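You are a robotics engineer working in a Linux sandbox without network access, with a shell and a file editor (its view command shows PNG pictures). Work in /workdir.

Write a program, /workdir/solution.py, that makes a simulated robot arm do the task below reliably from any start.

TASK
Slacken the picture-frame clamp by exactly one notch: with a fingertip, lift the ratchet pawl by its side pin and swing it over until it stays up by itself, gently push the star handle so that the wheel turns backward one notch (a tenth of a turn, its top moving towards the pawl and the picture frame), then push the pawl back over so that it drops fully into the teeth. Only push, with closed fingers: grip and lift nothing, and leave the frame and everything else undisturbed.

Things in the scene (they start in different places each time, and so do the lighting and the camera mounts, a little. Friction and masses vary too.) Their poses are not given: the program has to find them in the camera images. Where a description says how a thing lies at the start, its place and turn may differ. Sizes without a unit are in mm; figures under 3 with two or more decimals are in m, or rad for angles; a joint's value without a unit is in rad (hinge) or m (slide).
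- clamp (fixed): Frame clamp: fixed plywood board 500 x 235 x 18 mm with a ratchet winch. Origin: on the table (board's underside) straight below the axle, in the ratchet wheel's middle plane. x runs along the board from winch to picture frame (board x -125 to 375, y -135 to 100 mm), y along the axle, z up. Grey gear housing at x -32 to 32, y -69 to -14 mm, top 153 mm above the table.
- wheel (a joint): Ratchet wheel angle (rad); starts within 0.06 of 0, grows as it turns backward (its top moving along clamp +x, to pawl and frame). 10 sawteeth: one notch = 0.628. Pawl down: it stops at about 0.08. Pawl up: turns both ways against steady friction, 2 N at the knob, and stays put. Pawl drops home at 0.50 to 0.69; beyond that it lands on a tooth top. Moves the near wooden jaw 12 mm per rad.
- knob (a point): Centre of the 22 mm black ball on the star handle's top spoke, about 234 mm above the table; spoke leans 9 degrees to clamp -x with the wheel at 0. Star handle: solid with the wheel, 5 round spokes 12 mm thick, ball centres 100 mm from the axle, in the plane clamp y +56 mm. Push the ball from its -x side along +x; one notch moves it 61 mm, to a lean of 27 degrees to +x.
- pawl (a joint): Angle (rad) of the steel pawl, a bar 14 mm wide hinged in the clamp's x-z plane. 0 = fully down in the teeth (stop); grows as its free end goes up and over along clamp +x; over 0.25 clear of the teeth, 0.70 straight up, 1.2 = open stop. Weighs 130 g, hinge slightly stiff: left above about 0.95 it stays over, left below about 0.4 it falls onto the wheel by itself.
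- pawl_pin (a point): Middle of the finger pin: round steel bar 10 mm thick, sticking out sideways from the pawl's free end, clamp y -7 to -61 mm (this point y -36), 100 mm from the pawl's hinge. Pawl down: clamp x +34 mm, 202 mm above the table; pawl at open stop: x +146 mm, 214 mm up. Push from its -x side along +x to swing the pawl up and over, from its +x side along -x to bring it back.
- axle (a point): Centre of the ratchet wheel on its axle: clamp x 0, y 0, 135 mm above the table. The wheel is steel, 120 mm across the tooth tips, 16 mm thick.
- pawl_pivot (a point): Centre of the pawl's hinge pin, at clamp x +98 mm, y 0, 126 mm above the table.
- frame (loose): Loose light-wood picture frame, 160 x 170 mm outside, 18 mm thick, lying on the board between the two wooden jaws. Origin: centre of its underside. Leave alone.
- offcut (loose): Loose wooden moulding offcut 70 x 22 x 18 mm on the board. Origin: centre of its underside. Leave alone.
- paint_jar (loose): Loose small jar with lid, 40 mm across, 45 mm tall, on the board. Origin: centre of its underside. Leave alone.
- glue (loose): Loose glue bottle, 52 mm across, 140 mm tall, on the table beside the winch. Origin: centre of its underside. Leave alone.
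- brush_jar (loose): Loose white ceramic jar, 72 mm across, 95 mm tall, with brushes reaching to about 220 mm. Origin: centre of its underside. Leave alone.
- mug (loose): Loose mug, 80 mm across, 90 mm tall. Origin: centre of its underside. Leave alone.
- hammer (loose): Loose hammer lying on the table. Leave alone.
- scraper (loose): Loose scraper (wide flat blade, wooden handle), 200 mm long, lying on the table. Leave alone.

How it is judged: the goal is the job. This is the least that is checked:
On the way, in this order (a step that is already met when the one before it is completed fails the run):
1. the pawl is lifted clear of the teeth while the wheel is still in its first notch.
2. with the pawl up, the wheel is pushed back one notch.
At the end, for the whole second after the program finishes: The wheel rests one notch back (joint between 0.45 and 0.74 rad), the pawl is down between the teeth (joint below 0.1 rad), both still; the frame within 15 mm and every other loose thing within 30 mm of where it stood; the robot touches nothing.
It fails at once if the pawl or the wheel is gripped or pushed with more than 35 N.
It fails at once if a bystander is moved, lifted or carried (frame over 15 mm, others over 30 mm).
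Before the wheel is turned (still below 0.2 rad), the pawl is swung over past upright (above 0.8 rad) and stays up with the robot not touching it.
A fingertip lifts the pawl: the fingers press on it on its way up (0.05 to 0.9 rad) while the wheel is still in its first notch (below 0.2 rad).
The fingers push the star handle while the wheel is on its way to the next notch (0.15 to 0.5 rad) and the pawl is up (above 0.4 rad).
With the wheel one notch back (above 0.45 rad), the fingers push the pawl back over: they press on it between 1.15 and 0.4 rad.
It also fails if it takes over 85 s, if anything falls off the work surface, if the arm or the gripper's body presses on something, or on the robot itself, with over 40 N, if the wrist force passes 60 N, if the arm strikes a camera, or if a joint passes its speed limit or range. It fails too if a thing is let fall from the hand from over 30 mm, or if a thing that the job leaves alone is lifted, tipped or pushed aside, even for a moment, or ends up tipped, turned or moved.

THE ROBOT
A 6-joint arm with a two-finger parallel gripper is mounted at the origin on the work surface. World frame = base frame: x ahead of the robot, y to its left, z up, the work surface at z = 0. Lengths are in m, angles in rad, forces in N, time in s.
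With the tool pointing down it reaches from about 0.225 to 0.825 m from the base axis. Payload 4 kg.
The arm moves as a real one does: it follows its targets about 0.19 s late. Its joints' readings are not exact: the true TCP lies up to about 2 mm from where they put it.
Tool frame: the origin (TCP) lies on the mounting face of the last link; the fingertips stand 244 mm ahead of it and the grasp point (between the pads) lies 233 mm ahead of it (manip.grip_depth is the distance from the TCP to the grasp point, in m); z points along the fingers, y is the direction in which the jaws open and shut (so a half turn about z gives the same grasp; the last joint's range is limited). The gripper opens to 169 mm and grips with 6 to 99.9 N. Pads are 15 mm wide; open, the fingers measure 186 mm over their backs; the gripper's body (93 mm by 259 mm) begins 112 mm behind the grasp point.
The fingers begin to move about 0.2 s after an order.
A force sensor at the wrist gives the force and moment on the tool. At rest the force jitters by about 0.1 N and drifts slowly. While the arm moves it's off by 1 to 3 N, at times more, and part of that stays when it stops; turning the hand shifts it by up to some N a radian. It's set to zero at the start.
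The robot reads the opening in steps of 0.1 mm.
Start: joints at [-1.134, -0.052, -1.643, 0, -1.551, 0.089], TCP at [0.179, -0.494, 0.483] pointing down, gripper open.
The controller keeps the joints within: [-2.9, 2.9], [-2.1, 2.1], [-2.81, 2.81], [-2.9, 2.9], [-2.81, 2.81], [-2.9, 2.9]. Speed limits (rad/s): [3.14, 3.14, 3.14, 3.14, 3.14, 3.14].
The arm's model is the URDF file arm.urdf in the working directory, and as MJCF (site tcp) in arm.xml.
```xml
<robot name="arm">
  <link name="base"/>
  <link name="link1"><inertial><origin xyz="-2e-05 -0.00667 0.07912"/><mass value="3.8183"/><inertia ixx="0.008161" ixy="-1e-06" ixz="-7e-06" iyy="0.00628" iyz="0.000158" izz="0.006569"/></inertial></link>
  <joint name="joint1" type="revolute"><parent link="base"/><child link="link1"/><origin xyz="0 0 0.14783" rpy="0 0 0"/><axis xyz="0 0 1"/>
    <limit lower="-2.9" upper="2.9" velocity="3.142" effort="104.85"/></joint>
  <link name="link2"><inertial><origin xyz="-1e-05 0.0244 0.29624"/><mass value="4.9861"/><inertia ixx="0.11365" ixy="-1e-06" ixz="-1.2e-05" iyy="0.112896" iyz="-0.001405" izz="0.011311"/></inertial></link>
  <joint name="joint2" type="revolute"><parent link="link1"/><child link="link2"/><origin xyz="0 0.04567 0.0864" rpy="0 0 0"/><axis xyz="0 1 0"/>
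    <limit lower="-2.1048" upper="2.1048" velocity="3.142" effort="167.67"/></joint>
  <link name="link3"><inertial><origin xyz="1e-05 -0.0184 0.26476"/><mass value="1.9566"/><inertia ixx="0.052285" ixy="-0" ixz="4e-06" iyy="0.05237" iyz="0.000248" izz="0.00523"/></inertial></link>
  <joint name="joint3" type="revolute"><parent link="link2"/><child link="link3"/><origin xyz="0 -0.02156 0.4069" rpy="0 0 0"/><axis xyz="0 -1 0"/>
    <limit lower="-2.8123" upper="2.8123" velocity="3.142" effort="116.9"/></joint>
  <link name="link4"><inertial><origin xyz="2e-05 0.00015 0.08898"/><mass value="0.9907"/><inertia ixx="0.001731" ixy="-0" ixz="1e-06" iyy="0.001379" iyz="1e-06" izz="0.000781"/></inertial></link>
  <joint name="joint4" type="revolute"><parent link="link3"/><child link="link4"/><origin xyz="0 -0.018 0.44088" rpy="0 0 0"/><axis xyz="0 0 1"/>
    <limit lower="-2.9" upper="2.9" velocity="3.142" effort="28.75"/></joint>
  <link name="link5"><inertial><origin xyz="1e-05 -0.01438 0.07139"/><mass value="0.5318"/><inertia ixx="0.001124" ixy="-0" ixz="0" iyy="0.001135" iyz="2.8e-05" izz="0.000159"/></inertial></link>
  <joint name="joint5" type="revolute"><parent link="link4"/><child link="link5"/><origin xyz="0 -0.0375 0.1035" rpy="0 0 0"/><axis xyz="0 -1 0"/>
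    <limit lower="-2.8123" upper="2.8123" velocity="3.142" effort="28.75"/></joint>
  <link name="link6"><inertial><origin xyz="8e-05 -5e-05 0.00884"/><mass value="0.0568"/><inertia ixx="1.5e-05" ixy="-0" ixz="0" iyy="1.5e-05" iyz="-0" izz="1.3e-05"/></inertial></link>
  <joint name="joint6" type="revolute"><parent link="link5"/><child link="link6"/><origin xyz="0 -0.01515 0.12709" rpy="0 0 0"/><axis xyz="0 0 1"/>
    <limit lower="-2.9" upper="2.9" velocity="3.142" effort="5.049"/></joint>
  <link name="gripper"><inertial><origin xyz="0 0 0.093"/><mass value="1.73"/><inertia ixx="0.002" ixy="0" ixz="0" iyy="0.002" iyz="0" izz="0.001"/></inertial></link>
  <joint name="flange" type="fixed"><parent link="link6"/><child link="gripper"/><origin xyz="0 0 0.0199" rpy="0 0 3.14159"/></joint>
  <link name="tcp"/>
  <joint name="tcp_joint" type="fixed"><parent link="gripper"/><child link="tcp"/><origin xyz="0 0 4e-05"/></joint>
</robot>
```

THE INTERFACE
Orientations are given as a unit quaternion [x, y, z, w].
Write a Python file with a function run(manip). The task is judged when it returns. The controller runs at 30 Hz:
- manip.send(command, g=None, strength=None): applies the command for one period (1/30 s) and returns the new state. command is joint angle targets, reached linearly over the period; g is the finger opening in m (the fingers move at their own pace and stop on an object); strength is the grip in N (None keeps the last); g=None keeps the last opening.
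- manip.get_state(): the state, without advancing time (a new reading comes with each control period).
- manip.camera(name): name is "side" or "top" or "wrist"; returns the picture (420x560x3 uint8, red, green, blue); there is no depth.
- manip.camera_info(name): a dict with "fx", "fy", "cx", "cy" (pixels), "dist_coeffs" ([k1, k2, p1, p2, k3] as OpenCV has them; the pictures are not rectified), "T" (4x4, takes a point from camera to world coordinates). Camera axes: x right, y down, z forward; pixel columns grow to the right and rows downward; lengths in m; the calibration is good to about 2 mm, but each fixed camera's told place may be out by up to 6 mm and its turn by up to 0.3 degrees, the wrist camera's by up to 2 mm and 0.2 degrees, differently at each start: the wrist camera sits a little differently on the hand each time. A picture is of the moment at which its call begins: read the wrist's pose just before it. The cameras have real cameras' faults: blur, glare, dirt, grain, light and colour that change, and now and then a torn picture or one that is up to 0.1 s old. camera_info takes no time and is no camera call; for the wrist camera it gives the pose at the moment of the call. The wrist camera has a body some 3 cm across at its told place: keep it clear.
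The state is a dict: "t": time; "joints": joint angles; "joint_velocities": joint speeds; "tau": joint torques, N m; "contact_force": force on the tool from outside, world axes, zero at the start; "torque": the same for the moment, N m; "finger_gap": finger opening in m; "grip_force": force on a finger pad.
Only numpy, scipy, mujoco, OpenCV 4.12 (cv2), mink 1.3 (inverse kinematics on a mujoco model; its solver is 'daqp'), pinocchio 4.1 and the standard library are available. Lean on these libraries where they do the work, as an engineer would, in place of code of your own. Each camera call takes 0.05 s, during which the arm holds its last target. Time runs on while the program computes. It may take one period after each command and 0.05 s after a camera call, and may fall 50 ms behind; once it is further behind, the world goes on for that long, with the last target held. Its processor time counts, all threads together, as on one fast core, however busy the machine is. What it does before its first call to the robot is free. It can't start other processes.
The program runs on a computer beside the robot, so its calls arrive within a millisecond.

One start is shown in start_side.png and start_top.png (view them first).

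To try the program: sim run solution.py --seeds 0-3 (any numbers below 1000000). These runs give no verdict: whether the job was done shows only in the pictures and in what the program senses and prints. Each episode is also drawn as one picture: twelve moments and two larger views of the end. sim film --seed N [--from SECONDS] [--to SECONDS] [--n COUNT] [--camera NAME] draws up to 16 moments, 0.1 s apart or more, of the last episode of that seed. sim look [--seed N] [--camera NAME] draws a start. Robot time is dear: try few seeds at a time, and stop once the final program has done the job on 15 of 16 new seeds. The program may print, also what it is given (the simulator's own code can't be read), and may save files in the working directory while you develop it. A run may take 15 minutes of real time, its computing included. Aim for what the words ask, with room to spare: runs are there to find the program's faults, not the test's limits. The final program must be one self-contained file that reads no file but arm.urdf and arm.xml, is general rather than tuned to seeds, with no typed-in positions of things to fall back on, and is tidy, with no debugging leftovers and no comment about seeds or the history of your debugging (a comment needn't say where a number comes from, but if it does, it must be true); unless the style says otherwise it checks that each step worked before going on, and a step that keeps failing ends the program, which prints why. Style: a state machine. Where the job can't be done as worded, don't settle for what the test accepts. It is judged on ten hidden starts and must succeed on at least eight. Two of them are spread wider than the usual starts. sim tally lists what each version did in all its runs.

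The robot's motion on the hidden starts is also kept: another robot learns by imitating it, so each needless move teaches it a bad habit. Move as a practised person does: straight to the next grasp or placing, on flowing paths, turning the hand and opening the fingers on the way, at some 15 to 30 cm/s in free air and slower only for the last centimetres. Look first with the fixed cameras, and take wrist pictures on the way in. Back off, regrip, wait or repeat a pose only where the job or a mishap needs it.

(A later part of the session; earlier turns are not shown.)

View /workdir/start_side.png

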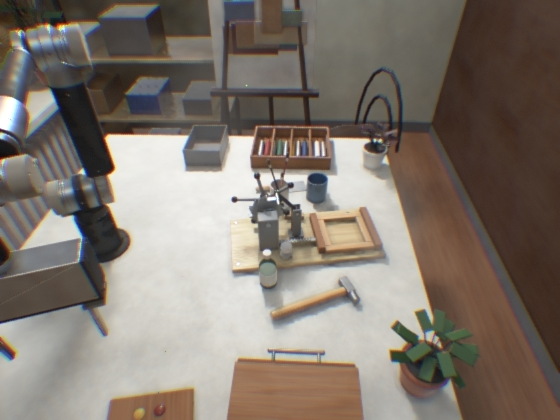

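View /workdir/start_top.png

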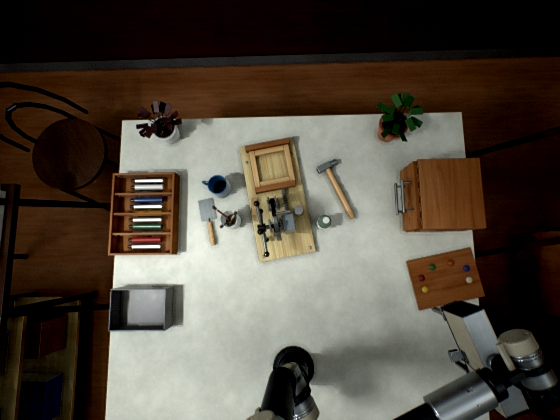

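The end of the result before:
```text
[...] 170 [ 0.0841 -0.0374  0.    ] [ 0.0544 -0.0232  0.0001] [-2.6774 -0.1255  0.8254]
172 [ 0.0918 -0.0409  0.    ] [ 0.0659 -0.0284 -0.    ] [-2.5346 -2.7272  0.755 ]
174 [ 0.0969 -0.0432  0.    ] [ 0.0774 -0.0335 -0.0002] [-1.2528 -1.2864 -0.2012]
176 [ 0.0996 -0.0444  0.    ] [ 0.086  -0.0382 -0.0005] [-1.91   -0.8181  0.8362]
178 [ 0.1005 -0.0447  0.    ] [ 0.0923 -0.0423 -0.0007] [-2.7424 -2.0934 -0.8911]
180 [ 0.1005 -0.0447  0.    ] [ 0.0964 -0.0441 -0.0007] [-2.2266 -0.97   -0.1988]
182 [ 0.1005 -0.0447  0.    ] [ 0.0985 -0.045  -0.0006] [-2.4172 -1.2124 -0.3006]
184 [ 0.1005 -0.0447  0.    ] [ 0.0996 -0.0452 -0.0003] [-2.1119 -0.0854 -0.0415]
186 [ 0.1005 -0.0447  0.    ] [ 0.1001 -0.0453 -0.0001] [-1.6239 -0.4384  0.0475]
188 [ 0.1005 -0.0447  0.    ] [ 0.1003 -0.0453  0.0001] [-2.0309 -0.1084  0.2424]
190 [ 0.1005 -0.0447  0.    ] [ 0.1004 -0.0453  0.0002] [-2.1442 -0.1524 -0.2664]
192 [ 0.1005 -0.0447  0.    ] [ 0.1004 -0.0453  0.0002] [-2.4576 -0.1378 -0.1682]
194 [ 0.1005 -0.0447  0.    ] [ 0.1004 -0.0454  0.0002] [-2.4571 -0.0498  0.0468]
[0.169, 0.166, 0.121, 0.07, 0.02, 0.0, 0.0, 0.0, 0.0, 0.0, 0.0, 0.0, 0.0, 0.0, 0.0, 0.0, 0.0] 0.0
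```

```bash
cd /workdir; cat > solution.py <<'E'
"""Slacken a picture-frame clamp by one ratchet notch, pushing with one fingertip.

The fixed cameras find the clamp's board. Wrist pictures are then matched against a model
of the clamp's edges, which gives its pose and the angles of wheel and pawl. The hand points
down with its jaws along the clamp's x axis, so every push is made with the flat back of one
closed finger. Positions are in the clamp's frame, in metres, unless they say otherwise.
"""
from collections import deque
from dataclasses import dataclass

import cv2
import mink
import mujoco
import numpy as np
from scipy.spatial.transform import Rotation

# The clamp.
BOARD_X, BOARD_Y, BOARD_TOP = (-0.125, 0.375), (-0.135, 0.100), 0.018
HOUSING_X, HOUSING_Y, HOUSING_TOP = (-0.032, 0.032), (-0.069, -0.014), 0.153
STAR_CENTRE = np.array([0.0, 0.056, 0.135])
SPOKE_LENGTH, SPOKE_RADIUS, BALL_RADIUS = 0.100, 0.006, 0.011
KNOB_LEAN = np.radians(-9)              # from upright, with the wheel at 0
PIVOT = np.array([0.098, 0.0, 0.126])
PAWL_LENGTH, PAWL_HALF_WIDTH, PAWL_HALF_THICKNESS = 0.100, 0.007, 0.006
PAWL_UPRIGHT, PAWL_STOP = 0.70, 1.20
PIN_Y, PIN_ENDS_Y, PIN_RADIUS = -0.036, (-0.007, -0.061), 0.005

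# The hand.
TIP_DEPTH = 0.244                       # TCP to fingertips
FINGER_BACK = 0.0085                    # middle of the closed fingers to a finger's back
HAND_IN_CLAMP = np.array([[0.0, -1, 0], [-1, 0, 0], [0, 0, -1]])    # camera on the -y side
HAND_IN_PICTURE = np.array([[0, 326], [62, 326], [84, 298], [204, 298], [236, 235], [274, 235],
                            [278, 298], [356, 298], [372, 326], [560, 326], [560, 420], [0, 420]])

# The job.
WHEEL_GOAL = 0.605                      # a notch back, inside the range where the pawl drops home
WHEEL_GOOD = (0.54, 0.665)
WHEEL_FIRST_NOTCH = 0.2
PAWL_PUSHED_OVER, PAWL_PUSHED_BACK = 1.10, 0.22
PAWL_STAYS_UP, PAWL_HOME = 0.95, 0.08
PIN_OVERLAP, BALL_OVERLAP = 0.014, 0.009    # how far the fingertip reaches below their centres
STANDOFF = 0.016                        # gap from which a push starts
CLEAR_Z = 0.262                         # fingertip height that clears the whole winch
LOOK_POINT = np.array([0.0, PIN_Y, 0.315])
TRAVEL, NEAR, PUSH, GENTLE = 0.27, 0.16, 0.08, 0.05     # speeds, m/s
FORCE_LIMIT = 12.0
TRIES = 3
RATE = 30
TIME_LIMIT = 70.0


class Failed(Exception):
    """A step cannot be completed."""


class Blocked(Exception):
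    """The fingertip has met more resistance than any push needs."""


# ---------------------------------------------------------------- geometry

def turn_z(angle):
    c, s = np.cos(angle), np.sin(angle)
    return np.array([[c, -s, 0], [s, c, 0], [0, 0, 1]])


def unit(v):
    return v / np.linalg.norm(v, axis=-1, keepdims=True)


def leaning(angle):
    """Unit vector(s) in the x-z plane, leaning from upright towards +x."""
    return np.stack([np.sin(angle), np.zeros_like(angle), np.cos(angle)], -1)


def knob_at(wheel):
    return STAR_CENTRE + SPOKE_LENGTH * leaning(wheel + KNOB_LEAN)


def pin_at(pawl):
    return PIVOT + [0, PIN_Y, 0] + PAWL_LENGTH * leaning(pawl - PAWL_UPRIGHT)


def tip_on_pin(pawl, way, gap=0.0):
    """Fingertip position for pushing the pin along way * x."""
    return pin_at(pawl) - [way * (PIN_RADIUS + FINGER_BACK + gap), 0, PIN_OVERLAP]


def tip_on_knob(wheel, way, gap=0.0):
    """Fingertip position for pushing the knob along way * x."""
    return knob_at(wheel) - [way * (BALL_RADIUS + FINGER_BACK + gap), 0, BALL_OVERLAP]


def project(info, points):
    """Pixels of world points (cv2.projectPoints, without the cost of its Jacobian)."""
    local = (points - info["T"][:3, 3]) @ info["T"][:3, :3]
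    x, y = local[..., 0] / local[..., 2], local[..., 1] / local[..., 2]
    k1, k2, p1, p2, k3 = info["dist_coeffs"]
    r = x * x + y * y
    radial = 1 + r * (k1 + r * (k2 + r * k3))
    u = x * radial + 2 * p1 * x * y + p2 * (r + 2 * x * x)
    v = y * radial + 2 * p2 * x * y + p1 * (r + 2 * y * y)
    return np.stack([info["fx"] * u + info["cx"], info["fy"] * v + info["cy"]], -1)


# ---------------------------------------------------------------- vision

def light_and_wood(picture):
    """Log brightness and yellowness: their steps do not depend on exposure or white balance."""
    logs = cv2.log(cv2.GaussianBlur(picture.astype(np.float32), (0, 0), 1.0) + 6)
    return cv2.transform(logs, np.array([[1 / 3, 1 / 3, 1 / 3], [0.5, 0.5, -1]]))


def sample(image, pixels):
    return cv2.remap(image, pixels.astype(np.float32), None, cv2.INTER_LINEAR,
                     borderMode=cv2.BORDER_REPLICATE)


def find_board(views):
    """Clamp pose (x, y, yaw) and match score, from a plan of where the views show wood."""
    cell, half = 0.008, 40
    xs, ys = np.arange(0.0, 1.3, cell), np.arange(-0.7, 0.7, cell)
    gx, gy = np.meshgrid(xs, ys)
    plane = np.stack([gx, gy, np.full_like(gx, BOARD_TOP)], -1)
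    in_reach = (np.hypot(gx, gy) < 0.825) & (gx > 0.2) & (abs(gy) < 0.4)
    plan = np.zeros(gx.shape, np.float32)
    for picture, info in views:
        wood = sample(light_and_wood(picture), project(info, plane))[..., 1]
        plan += np.clip((wood - np.median(wood[in_reach])) / 0.3, 0, 1) / len(views)

    centre = np.array([np.mean(BOARD_X), np.mean(BOARD_Y), 0])
    half_size = np.array([np.ptp(BOARD_X), np.ptp(BOARD_Y)]) / 2
    steps = np.arange(-half, half + 1) * cell
    window = np.stack(np.meshgrid(steps, steps, [0.0]), -1)[:, :, 0]
    matches = []
    for yaw in np.radians(np.arange(-180, 180, 2)):
        local = window @ turn_z(yaw)
        outside = (abs(local[..., :2]) - half_size).max(-1)
        template = np.select([outside < 0, outside < 0.035], [1, -1]).astype(np.float32)
        x, y, _ = np.moveaxis(local + centre, -1, 0)
        template[(x > -0.05) & (x < 0.13) & (abs(y) < 0.07)] = -0.3     # the steel winch
        scores = cv2.matchTemplate(plan, template, cv2.TM_CCORR) / template.clip(0).sum()
        _, score, _, (i, j) = cv2.minMaxLoc(scores)
        origin = [xs[i + half], ys[j + half], 0] - turn_z(yaw) @ centre
        matches.append((score, origin[0], origin[1], yaw))
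    score, *pose = max(matches)
    return np.array(pose), score


def straight_edge(start, end, outward, count):
    return np.linspace(start, end, count), np.tile(outward, (count, 1))


def rod_edges(start, end, radius, eye, count):
    """Both silhouette lines of a round rod."""
    axis = np.linspace(start, end, count)
    side = unit(np.cross(end - start, start - eye))
    outward = np.repeat([side, -side], count, 0)
    return np.tile(axis, (2, 1)) + radius * outward, outward


def ball_edge(centre, eye, count=20):
    sight = unit(centre - eye)
    across = unit(np.cross(sight, [0, 1, 0]))
    angles = np.linspace(0, 2 * np.pi, count, endpoint=False)[:, None]
    outward = np.cos(angles) * across + np.sin(angles) * np.cross(sight, across)
    return centre + BALL_RADIUS * outward, outward


def joined(edges):
    return tuple(np.concatenate(column) for column in zip(*edges))


def board_edges(_, eye):
    (x0, x1), (y0, y1), z = BOARD_X, BOARD_Y, BOARD_TOP
    near_z = z if eye[1] > y0 else 0.0      # from beside the board its flank shows too
    return joined([straight_edge([x0, y0, near_z], [x1, y0, near_z], [0, -1, 0], 40),
                   straight_edge([x0, y1, z], [x1, y1, z], [0, 1, 0], 40),
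                   straight_edge([x0, y0 + 0.01, z], [x0, y1 - 0.01, z], [-1, 0, 0], 30)])


def ball_edges(wheel, eye):
    return joined([ball_edge(knob_at(wheel + k * 2 * np.pi / 5), eye) for k in range(5)])


def spoke_edges(wheel, eye):
    spokes = [knob_at(wheel + k * 2 * np.pi / 5) - STAR_CENTRE for k in range(5)]
    return joined([rod_edges(STAR_CENTRE + 0.35 * s, STAR_CENTRE + 0.82 * s, SPOKE_RADIUS, eye, 5)
                   for s in spokes])


def pin_edges(pawl, eye):
    middle = pin_at(pawl)
    start, end = (middle + [0, y - PIN_Y, 0] for y in PIN_ENDS_Y)
    return rod_edges(start - [0, 0.004, 0], end + [0, 0.003, 0], PIN_RADIUS, eye, 16)


PARTS = {"board": (board_edges, 3), "balls": (ball_edges, 4), "spokes": (spoke_edges, 4), "pin": (pin_edges, 5)}
E
cat > dev_common.py <<'E'
E
python3 -c "import solution"
```

```bash
cd /workdir; rm dev_common.py; sed -i '/^PARTS = /,$d' solution.py; cat >> solution.py <<'E'
def bar_edges(pawl, eye):
    """Both silhouette lines of the pawl's bar."""
    along, across = leaning(pawl - PAWL_UPRIGHT), leaning(pawl - PAWL_UPRIGHT + np.pi / 2)
    start, end = PIVOT + 0.025 * along, PIVOT + 0.09 * along
    side = unit(np.cross(along, start - eye))
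    corner = (np.sign(side[1]) * np.array([0, PAWL_HALF_WIDTH, 0])
              + np.sign(side @ across) * PAWL_HALF_THICKNESS * across)
    return joined([straight_edge(start + s * corner, end + s * corner, s * side, 12) for s in (1, -1)])


def wood_ends(light, wood):
    return -wood / 0.04


def darkness_ends(light, wood):
    return light / 0.06


def steel_ends(light, wood):
    return np.maximum(abs(light) / 0.08, wood / 0.04)


# A fit's unknowns: the clamp's position and yaw, and its two joint angles.
X, Y, Z, YAW, WHEEL, PAWL = range(6)
# Each part: its edges, the joint that moves them, and how strongly a slope outwards across
# the picture looks like such an edge (1 = clearly).
PARTS = {"board": (board_edges, None, wood_ends),
         "balls": (ball_edges, WHEEL, darkness_ends),
         "spokes": (spoke_edges, WHEEL, steel_ends),
         "bar": (bar_edges, PAWL, darkness_ends),
         "pin": (pin_edges, PAWL, steel_ends)}


class WristPicture:
    """Fits the clamp's edge model to one wrist picture."""

    def __init__(self, picture, info):
        self.image, self.info = light_and_wood(picture), info
        self.view = np.zeros(picture.shape[:2], np.uint8)
        self.view[6:-6, 6:-6] = 1
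        cv2.fillPoly(self.view, [HAND_IN_PICTURE], 0)

    def outline(self, part, fit):
        """Pixels of a part's edges and their outward normals in the picture."""
        edges, joint, _ = PARTS[part]
        turn = turn_z(fit[YAW])
        eye = (self.info["T"][:3, 3] - fit[:3]) @ turn
        points, outward = edges(None if joint is None else fit[joint], eye)
        pixels, beyond = project(self.info, np.array([points, points + 0.001 * outward]) @ turn.T + fit[:3])
        return pixels, unit(beyond - pixels)

    def search(self, part, fit, reach):
        """Best edge within `reach` pixels of each visible outline point."""
        pixels, normals = self.outline(part, fit)
        offsets = np.arange(-2 * reach - 2, 2 * reach + 3) / 2
        profile = sample(self.image, pixels[:, None] + offsets[:, None] * normals[:, None])
        slope = (profile[:, 4:] - profile[:, :-4]) / 2
        offsets = offsets[2:-2]
        strength = PARTS[part][2](slope[..., 0], slope[..., 1])
        best = (strength * np.exp(-0.5 * (offsets / reach) ** 2 / 2)).argmax(1)
        column, row = np.clip(pixels, 0, np.array(self.view.shape[::-1]) - 1).astype(int).T
        visible = self.view[row, column] > 0
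        return (pixels + offsets[best, None] * normals, normals,
                strength[np.arange(len(best)), best].clip(0, 1) * visible, visible)
E
cat > /tmp/t.py <<'E'
import sys; sys.path.insert(0,'/workdir')
import pickle,glob,numpy as np,time
from solution import *
for f in sorted(glob.glob('data/p0*'))[:4]:
    D=pickle.load(open(f,'rb')); t=time.process_time(); print(find_board([(D[n][0][0],D[n][1]) for n in('top','side')]),time.process_time()-t)
E
python3 /tmp/t.py
```

```text
(array([0.5144794 , 0.11073994, 0.2443461 ]), 0.6502067446708679) 0.21933697800000007
(array([ 0.54892471, -0.08117087, -0.41887902]), 0.6976892352104187) 0.12449489599999986
(array([5.29855515e-01, 3.38075260e-04, 1.04719755e-01]), 0.768312931060791) 0.12101180300000003
(array([ 0.58052523, -0.07382307, -0.06981317]), 0.7641027569770813) 0.12595995700000007
```

```bash
cd /workdir; cat >> solution.py <<'E'

    def support(self, parts, fit, reach=2):
        """Share of the parts' visible outline that lies on an edge in the picture."""
        shares = []
        for part in parts:
            _, _, strength, visible = self.search(part, fit, reach)
            shares.append(strength.sum() / max(visible.sum(), len(visible) / 3))
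        return np.mean(shares)

    def refine(self, parts, fit, reaches):
        """Robust Gauss-Newton steps, looking for the edges anew within each reach."""
        spread = np.array([0.03, 0.03, 0.004, 0.1, 0.3, 0.3])
        for reach in reaches:
            rows, errors, weights = [], [], []
            for part in parts:
                found, normals, strength, _ = self.search(part, fit, reach)
                pixels = self.outline(part, fit)[0]
                jacobian = np.zeros((len(pixels), 6))
                for k in {X, Y, Z, YAW, PARTS[part][1]} - {None}:
                    moved = self.outline(part, fit + 1e-4 * np.eye(6)[k])[0]
                    jacobian[:, k] = ((moved - pixels) * normals).sum(1) / 1e-4
                rows.append(jacobian)
                errors.append(((found - pixels) * normals).sum(1))
                weights.append(strength ** 2)
            jacobian, error, weight = map(np.concatenate, (rows, errors, weights))
            prior, step = np.diag(spread ** -2), np.zeros(6)
            for scale in np.geomspace(reach, 0.7, 8):
                weighted = jacobian.T * (weight / (1 + ((error - jacobian @ step) / scale) ** 2))
                step = np.linalg.solve(weighted @ jacobian + prior, weighted @ error)
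            fit = fit + step
        return fit

    def scan(self, joint, angles, fit):
        """The fit with the joint at whichever of the angles matches best."""
        parts = [part for part in PARTS if PARTS[part][1] == joint]
        trials = np.tile(fit, (len(angles), 1))
        trials[:, joint] = angles
        return max(trials, key=lambda trial: self.support(parts, trial, 3))

    def measure(self, pose):
        fit = np.array([pose[0], pose[1], 0, pose[2], 0, 0])
        fit = self.refine(["board"], fit, (24, 8, 3))
        fit = self.scan(WHEEL, np.arange(-0.3, 0.95, 0.04), fit)
        fit = self.scan(PAWL, np.arange(0, PAWL_STOP + 0.01, 0.04), fit)
        return self.refine(PARTS, fit, (4, 2))
E
cat > probe2.py <<'E'
import sys; sys.path.insert(0,'/workdir')
E
cat > arm_part.py <<'E'


# ---------------------------------------------------------------- motion

class Arm:
    """Leads the fingertip along straight legs; a moving average of the joint targets rounds
    the corners and ramps the speed, so that successive legs flow into each other."""

    def __init__(self, manip):
        self.model = mink.Configuration(mujoco.MjModel.from_xml_path("arm.xml"))
        self.task = mink.FrameTask("tcp", "site", position_cost=1, orientation_cost=1)
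        self.window = np.hanning(14)[1:-1] / np.hanning(14).sum()
        self.manip = manip
        self.state = manip.get_state()
        self.restart()

    def restart(self):
        """Carry on from where the arm really is."""
        self.joints = np.array(self.state["joints"])
        self.recent = deque([self.joints] * len(self.window), len(self.window))
        self.tip, self.turn = self.forward(self.joints)
        self.resting_force = np.array(self.state["contact_force"])

    def forward(self, joints):
        self.model.update(joints)
        pose = self.model.get_transform_frame_to_world("tcp", "site").as_matrix()
        return pose[:3, 3] + TIP_DEPTH * pose[:3, 2], pose[:3, :3]

    def tip_speed(self):
        joints = np.array(self.state["joints"])
        ahead = joints + 0.01 * np.array(self.state["joint_velocities"])
        return (self.forward(ahead)[0] - self.forward(joints)[0]) / 0.01

    def step(self, tip, turn):
        self.model.update(self.joints)
        self.task.set_target(mink.SE3.from_rotation_and_translation(
            mink.SO3.from_matrix(turn), tip - TIP_DEPTH * turn[:, 2]))
        for _ in range(2):
            self.model.integrate_inplace(mink.solve_ik(self.model, [self.task], 1, "daqp", 1e-6), 1)
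        if np.linalg.norm(self.task.compute_error(self.model)) > 0.003:
            raise Failed("the clamp is out of the arm's reach")
        self.joints, self.tip, self.turn = self.model.q.copy(), tip, turn
        self.recent.append(self.joints)
        self.state = self.manip.send(self.window @ np.array(self.recent), g=0.0, strength=20)
        force = np.array(self.state["contact_force"]) - self.resting_force
        self.resting_force += 0.02 * force
        if np.linalg.norm(force) > FORCE_LIMIT:
            raise Blocked(f"{np.linalg.norm(force):.0f} N on the fingertip")

    def follow(self, points, turn, speed):
        """Through the world points, turning the hand to `turn` on the way."""
        points = np.vstack([self.tip, points])
        along = np.r_[0, np.linalg.norm(np.diff(points, axis=0), axis=1).cumsum()]
        start = self.turn
        swing = Rotation.from_matrix(turn @ start.T).as_rotvec()
        count = max(1, round(RATE * max(along[-1] / speed, np.linalg.norm(swing))))
        for share in np.arange(1, count + 1) / count:
            tip = np.array([np.interp(share * along[-1], along, axis) for axis in points.T])
            self.step(tip, Rotation.from_rotvec(share * swing).as_matrix() @ start)

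    def arrive(self):
        """Let the smoothed and lagging arm get to the end of its last leg."""
        for _ in range(len(self.window) + 2):
            self.step(self.tip, self.turn)
E
(cat solution.py arm_part.py; cat <<'E'
import pickle
def run(manip):
    arm=Arm(manip); shots=[]; log=[]
    send=manip.send
    class M:
        def send(s,*a,**k):
            st=send(*a,**k); log.append((a[0],st)); return st
    arm.manip=M()
    views=[(manip.camera(n),manip.camera_info(n)) for n in('top','side')]
    pose,sc=find_board(views); p0=pose.copy()
    def go(pts,v): arm.follow(np.atleast_2d(pts)@turn_z(pose[2]).T+[*pose[:2],0],turn_z(pose[2])@HAND_IN_CLAMP,v)
    def shot(tag):
        info=manip.camera_info('wrist'); im=manip.camera('wrist'); shots.append((tag,im,info,arm.tip_speed(),arm.state['t'])); return im,info
    go([0,PIN_Y,.33],TRAVEL); go([0,PIN_Y,.27],.11); shot('d1'); go([0,PIN_Y,.25],.11); shot('d2'); arm.arrive()
    fit=WristPicture(*shot('d3')).measure(pose); print(pose,fit.round(4)); pose=fit[[0,1,3]]
    go(tip_on_pin(0.,1,STANDOFF),.11); go(tip_on_pin(0.,1),GENTLE)
    go([tip_on_pin(a,1) for a in np.linspace(0,PAWL_PUSHED_OVER,20)],PUSH); arm.arrive(); shot('up')
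    go([[.06,PIN_Y,.225],[-.04,0,.228]],NEAR); shot('tr1'); go([[-.06,.04,.226],tip_on_knob(fit[4],1,.025)],NEAR); shot('tr2')
    go([tip_on_knob(a,1) for a in np.linspace(fit[4],WHEEL_GOAL,12)],GENTLE); arm.arrive(); shot('turned')
    go([[.012,.05,.225],[.02,.01,.245],[.12,PIN_Y,.25]],NEAR); shot('tr3')
    go([[.18,PIN_Y,.25],tip_on_pin(PAWL_STOP,-1,STANDOFF)],NEAR); shot('tr4'); go(tip_on_pin(PAWL_STOP,-1),GENTLE)
    go([tip_on_pin(a,-1) for a in np.linspace(PAWL_STOP,PAWL_PUSHED_BACK,20)],PUSH); arm.arrive(); shot('down')
    go([[.075,PIN_Y,.25],[.01,.01,.31]],NEAR); arm.arrive(); shot('end')
    pickle.dump(dict(pose=p0,used=pose,shots=shots,log=log),open(f'data/p2_{p0[0]:.3f}_{p0[1]:.3f}.pkl','wb'))
E
) > probe2.py
cat > /tmp/ov.py <<'E'
import sys; sys.path.insert(0,'/workdir')
from solution import *
def draw(im,W,fit,k=2):
    o=cv2.resize(im[...,::-1],None,fx=k,fy=k,interpolation=cv2.INTER_CUBIC)
    for part in PARTS:
        px,_=W.outline(part,fit); _,_,s,v=W.search(part,fit,2)
        for p,a,b in zip(px,s,v):
            if b: cv2.circle(o,tuple(np.round((p+.5)*k-.5).astype(int)),1,(0,int(255*a),int(255*(1-a))),-1)
    return o
E
cat > /tmp/t.py <<'E'
import sys; sys.path.insert(0,'/tmp')
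from ov import *
import pickle,glob,time
np.set_printoptions(precision=4,suppress=True)
o=[]
for f in sorted(glob.glob('data/p1*')):
    D=pickle.load(open(f,'rb'))
    for i,s in enumerate(D['shots']):
        t=time.process_time(); W=WristPicture(*s['wrist']); fit=W.measure(D['b'][1:]); t=time.process_time()-t
        print(fit,np.array([W.support([p],fit) for p in PARTS]).round(2),round(t,3))
        if i in(0,3): o.append(draw(s['wrist'][0],W,fit,3)[100:900,420:1280])
cv2.imwrite('/tmp/a.png',np.vstack([np.hstack(o[i:i+2]) for i in (0,2)]))
E
python3 /tmp/t.py
```

View /tmp/a.png

```text
[ 0.51    0.1093 -0.002   0.265   0.0059  0.0114] [0.85 0.96 0.93 1.   0.93] 0.127
[ 0.5102  0.109  -0.0015  0.2664  0.011   0.006 ] [0.83 0.91 0.93 0.99 0.91] 0.053
[ 0.4914  0.1045 -0.002   0.2634  0.0784  1.1705] [0.95 0.45 0.88 0.84 0.7 ] 0.052
[ 0.5101  0.1088 -0.0021  0.2671  0.0125  0.0025] [1.   0.92 0.95 1.   0.88] 0.051
[ 0.5105  0.1091 -0.0016  0.2654 -0.0006 -0.0011] [1.   0.94 0.98 1.   0.96] 0.052
[ 0.5414 -0.0812 -0.0117 -0.3933 -0.005   0.067 ] [0.63 0.63 0.81 0.79 0.72] 0.053
[ 0.5434 -0.0831 -0.0028 -0.3958  0.0362  0.1204] [0.63 0.7  0.7  0.76 0.84] 0.052
[ 0.5183 -0.0646 -0.0023 -0.4311 -0.0594  0.5902] [0.74 0.42 0.92 1.   0.33] 0.052
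[ 0.5444 -0.077  -0.0036 -0.437   0.0453  0.004 ] [0.68 0.81 0.94 1.   1.  ] 0.056
[ 0.5468 -0.0769 -0.0036 -0.4357  0.0129  0.0588] [0.64 0.91 1.   1.   0.9 ] 0.052
[ 0.569  -0.068  -0.0028 -0.0882  0.0112  0.0139] [0.81 0.94 0.94 1.   0.99] 0.051
[ 0.5692 -0.0682 -0.0023 -0.0861  0.0195  0.009 ] [0.85 0.86 0.91 0.99 0.96] 0.053
[ 0.5516 -0.0661 -0.0031 -0.0877 -0.059   1.0935] [0.95 0.47 0.88 0.71 0.5 ] 0.052
[ 0.569  -0.0689 -0.0035 -0.0853  0.0181  0.0113] [0.99 0.86 0.89 1.   0.98] 0.051
[ 0.5697 -0.0682 -0.0025 -0.0853  0.0073 -0.0088] [0.99 0.9  1.   1.   0.94] 0.051
```

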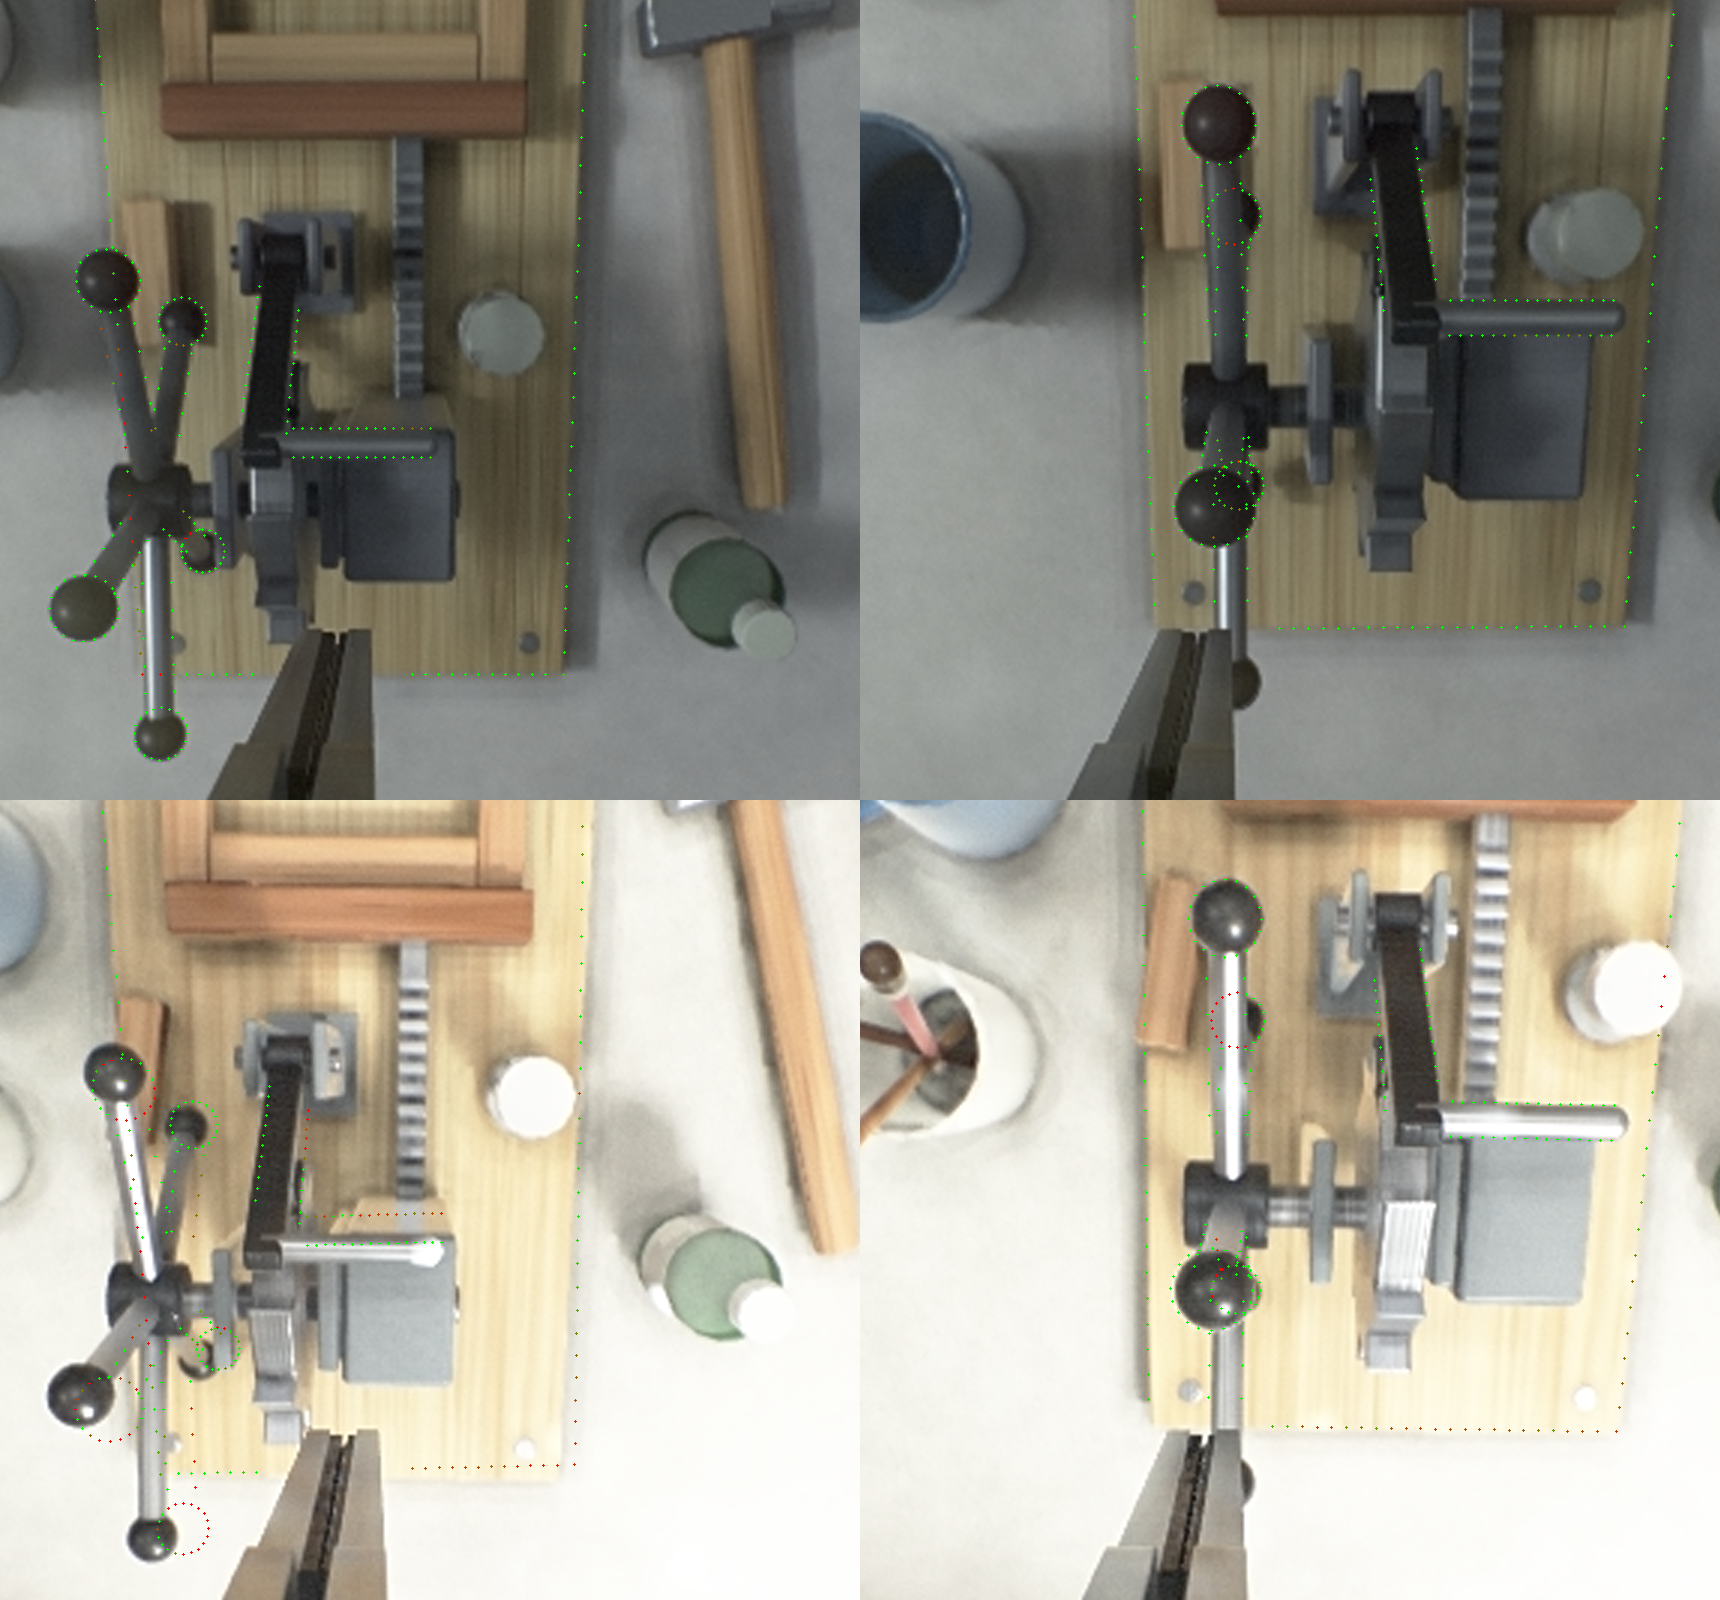

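```bash
cd /workdir; python3 - <<'E'
s=open('solution.py').read()
a=s.index('def board_edges'); b=s.index('def ball_edges')
s=s[:a]+'''def housing_edges(*_):
    (x0, x1), (y0, y1), z = HOUSING_X, HOUSING_Y, HOUSING_TOP
    return joined([straight_edge([x, y0 + 0.005, z], [x, y1 - 0.01, z], [x, 0, 0], 10) for x in (x0, x1)]
                  + [straight_edge([x0 + 0.005, y0, z], [x1 - 0.005, y0, z], [0, -1, 0], 10)])


'''+s[b:]
s=s.replace("np.tile(outward, (count, 1))","np.tile(unit(np.array(outward)), (count, 1))")
s=s[:s.index('def wood_ends')]+'''# A fit's unknowns: the clamp's position and yaw, and its two joint angles.
X, Y, Z, YAW, WHEEL, PAWL = range(6)
# Each part: its edges, the joint that moves them, and whether it is black.
PARTS = {"housing": (housing_edges, None, False),
         "balls": (ball_edges, WHEEL, True),
         "spokes": (spoke_edges, WHEEL, False),
         "bar": (bar_edges, PAWL, True),
         "pin": (pin_edges, PAWL, False)}
ANGLES = {WHEEL: np.arange(-0.30, 0.95, 0.03), PAWL: np.arange(0, PAWL_STOP + 0.01, 0.03)}


def parts_of(joint):
    return [part for part in PARTS if PARTS[part][1] == joint]


class WristPicture:
    """Fits the edge model of the winch to one wrist picture."""

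    def __init__(self, picture, info):
        self.info = info
        self.view = np.zeros(picture.shape[:2], np.float32)
        self.view[4:-4, 4:-4] = 1
        cv2.fillPoly(self.view, [HAND_IN_PICTURE], 0)
        image = light_and_wood(picture)
        self.slopes = [cv2.Sobel(image, cv2.CV_32F, *order, scale=1 / 8) for order in ((1, 0), (0, 1))]

    def outline(self, part, fit):
        """Pixels of a part's edges and their outward normals in the picture."""
        edges, joint, _ = PARTS[part]
        turn = turn_z(fit[YAW])
        eye = (self.info["T"][:3, 3] - fit[:3]) @ turn
        points, outward = edges(None if joint is None else fit[joint], eye)
        pixels, beyond = project(self.info, np.array([points, points + 0.001 * outward]) @ turn.T + fit[:3])
        return pixels, unit(beyond - pixels)

    def jacobian(self, part, fit, pixels, unknowns):
        return np.stack([(self.outline(part, fit + 1e-4 * np.eye(6)[k])[0] - pixels) / 1e-4
                         for k in unknowns], -1)

    def edge_at(self, part, pixels, normals):
        """Slope across the outline, and how surely (0 to 1) that is an edge running along it."""
        dx, dy = (sample(slope, pixels) for slope in self.slopes)
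        across = dx * normals[..., :1] + dy * normals[..., 1:]
        sure = across ** 2 / (dx ** 2 + dy ** 2 + np.array([0.04, 0.025]) ** 2)
        light, wood = across[..., 0], across[..., 1]
        if PARTS[part][2]:
            slope, sure = light, sure[..., 0] * (light > 0)
        else:
            slope, sure = abs(light) + 2 * wood.clip(0), np.maximum(sure[..., 0], sure[..., 1] * (wood > 0))
        return slope, sure ** 2 * sample(self.view, pixels)

    def search(self, part, pixels, normals, reach):
        """Offset to the best edge within `reach` pixels of each outline point, and its sureness."""
        offsets = np.arange(-3 * reach, 3 * reach + 1) / 3
        slope, sure = self.edge_at(part, pixels + offsets[:, None, None] * normals, normals)
        peak = np.zeros(slope.shape, bool)
        peak[1:-1] = (slope[1:-1] >= slope[:-2]) & (slope[1:-1] > slope[2:])
        sure = sure * peak
        best = (np.sqrt(abs(slope)) * sure * np.exp(-(offsets[:, None] / reach) ** 2)).argmax(0)
        return offsets[best], sure[best, np.arange(len(best))]

    def support(self, part, fit):
        """Share of a part's visible outline that lies on an edge in the picture."""
        pixels, normals = self.outline(part, fit)
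        offset, sure = self.search(part, pixels, normals, 3)
        visible = sample(self.view, pixels[None]).sum()
        return (sure * np.exp(-(offset / 2) ** 2)).sum() / max(visible, len(pixels) / 3)

    def best_shift(self, fit, doubt):
        """The fit moved over the table, by up to `doubt`, to where it matches best, and its score."""
        steps = np.linspace(-doubt, doubt, 2 * int(doubt / 0.002) + 1)
        shifts = np.stack(np.meshgrid(steps, steps), -1).reshape(-1, 2)
        scores = 0
        for part in PARTS:
            pixels, normals = self.outline(part, fit)
            moves = self.jacobian(part, fit, pixels, (X, Y)) @ shifts.T
            scores += self.edge_at(part, pixels + moves.transpose(2, 0, 1), normals)[1].sum(1)
        return fit + np.r_[shifts[scores.argmax()], 0, 0, 0, 0], scores.max()

    def best_angle(self, fit, joint):
        """The fit with the joint at the angle, out of its whole range, that matches best."""
        trials = np.tile(fit, (len(ANGLES[joint]), 1))
        trials[:, joint] = ANGLES[joint]
        scores = 0
        for part in parts_of(joint):
            pixels, normals = map(np.array, zip(*(self.outline(part, trial) for trial in trials)))
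            scores += self.edge_at(part, pixels, normals)[1].sum(1)
        return trials[scores.argmax()]

    def refine(self, fit, reach):
        """One robust Gauss-Newton step towards the edges within `reach` pixels."""
        rows, found = [], []
        for part, (_, joint, _) in PARTS.items():
            pixels, normals = self.outline(part, fit)
            unknowns = [X, Y, Z, YAW] + ([] if joint is None else [joint])
            row = np.zeros((len(pixels), 6))
            row[:, unknowns] = np.einsum("pi,pik->pk", normals, self.jacobian(part, fit, pixels, unknowns))
            rows.append(row)
            found.append(self.search(part, pixels, normals, reach))
        jacobian, (offset, sure) = np.vstack(rows), joined(found)
        damping, step = np.diag(np.array([0.01, 0.01, 0.001, 0.03, 0.1, 0.1]) ** -2), np.zeros(6)
        for scale in np.geomspace(reach, 0.8, 8):
            weighted = jacobian.T * (sure / (1 + ((offset - jacobian @ step) / scale) ** 2))
            step = np.linalg.solve(weighted @ jacobian + damping, weighted @ offset)
        return fit + step

    def measure(self, guesses, doubt):
        """The best fit, starting from guesses whose position may be out by `doubt`."""
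        fit, _ = max((self.best_shift(guess, doubt) for guess in guesses), key=lambda found: found[1])
        fit = self.best_angle(self.best_angle(fit, WHEEL), PAWL)
        for reach in (6, 4, 3):
            fit = self.refine(fit, reach)
        return fit
'''
open('solution.py','w').write(s)
E
cat > /tmp/ov.py <<'E'
import sys; sys.path.insert(0,'/workdir')
from solution import *
def draw(im,W,fit,k=2):
    o=cv2.resize(im[...,::-1],None,fx=k,fy=k,interpolation=cv2.INTER_CUBIC)
    for part in PARTS:
        px,n=W.outline(part,fit); _,s=W.search(part,px,n,3); v=sample(W.view,px[None])[0]
        for p,a,b in zip(px,s,v):
            if b: cv2.circle(o,tuple(np.round((p+.5)*k-.5).astype(int)),1,(0,int(255*a),int(255*(1-a))),-1)
    return o
E
cat > /tmp/t.py <<'E'
import sys; sys.path.insert(0,'/tmp')
from ov import *
import pickle,glob,time
np.set_printoptions(precision=4,suppress=True)
for f in sorted(glob.glob('data/p1*')):
    D=pickle.load(open(f,'rb')); b=D['b']
    for i,s in enumerate(D['shots']):
        t=time.process_time(); W=WristPicture(*s['wrist']); fit=W.measure([np.array([b[1],b[2],0,b[3],w,0]) for w in(-.04,0,.04)],.024); t=time.process_time()-t
        print(fit,np.array([W.support(p,fit) for p in PARTS]).round(2),round(t,3))
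E
python3 /tmp/t.py
```

```text
[ 0.5099  0.1099 -0.0032  0.2713  0.0071  0.0158] [0.6  0.65 0.56 0.38 0.5 ] 0.175
[ 0.5103  0.1095 -0.0025  0.2715  0.0082 -0.0043] [0.64 0.59 0.57 0.33 0.45] 0.076
[ 0.5105  0.1091 -0.0011  0.2779  0.0154  0.9811] [0.38 0.63 0.58 0.32 0.31] 0.078
[ 0.5112  0.1091 -0.0039  0.2737  0.001  -0.016 ] [0.68 0.53 0.5  0.53 0.53] 0.078
[ 0.5104  0.109  -0.0048  0.2667 -0.0072 -0.0202] [0.58 0.59 0.58 0.59 0.45] 0.076
[ 0.5441 -0.0758 -0.0039 -0.4304  0.0539  0.0088] [0.53 0.6  0.5  0.42 0.62] 0.079
[ 0.5442 -0.0761 -0.0035 -0.4296  0.0571  0.0151] [0.57 0.52 0.57 0.32 0.62] 0.083
[ 0.543  -0.0749 -0.0011 -0.4511  0.0561  1.2552] [0.31 0.57 0.57 0.2  0.3 ] 0.081
[ 0.545  -0.0776 -0.0043 -0.4288  0.0423 -0.0106] [0.41 0.42 0.49 0.53 0.64] 0.084
[ 0.5461 -0.0768 -0.0014 -0.448  -0.0164  0.0903] [0.24 0.37 0.58 0.4  0.61] 0.079
[ 0.5693 -0.0677 -0.0037 -0.081   0.0156  0.0069] [0.56 0.6  0.47 0.4  0.64] 0.077
[ 0.5696 -0.068  -0.0028 -0.0804  0.0195  0.012 ] [0.6  0.53 0.53 0.31 0.55] 0.075
[ 0.5689 -0.067  -0.0009 -0.092   0.0224  1.0137] [0.23 0.6  0.5  0.22 0.23] 0.076
[ 0.5702 -0.0686 -0.0045 -0.0784  0.0102 -0.0074] [0.64 0.47 0.38 0.52 0.62] 0.077
[ 0.5695 -0.0683 -0.0046 -0.079   0.0062  0.1016] [0.48 0.51 0.59 0.52 0.57] 0.074
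```

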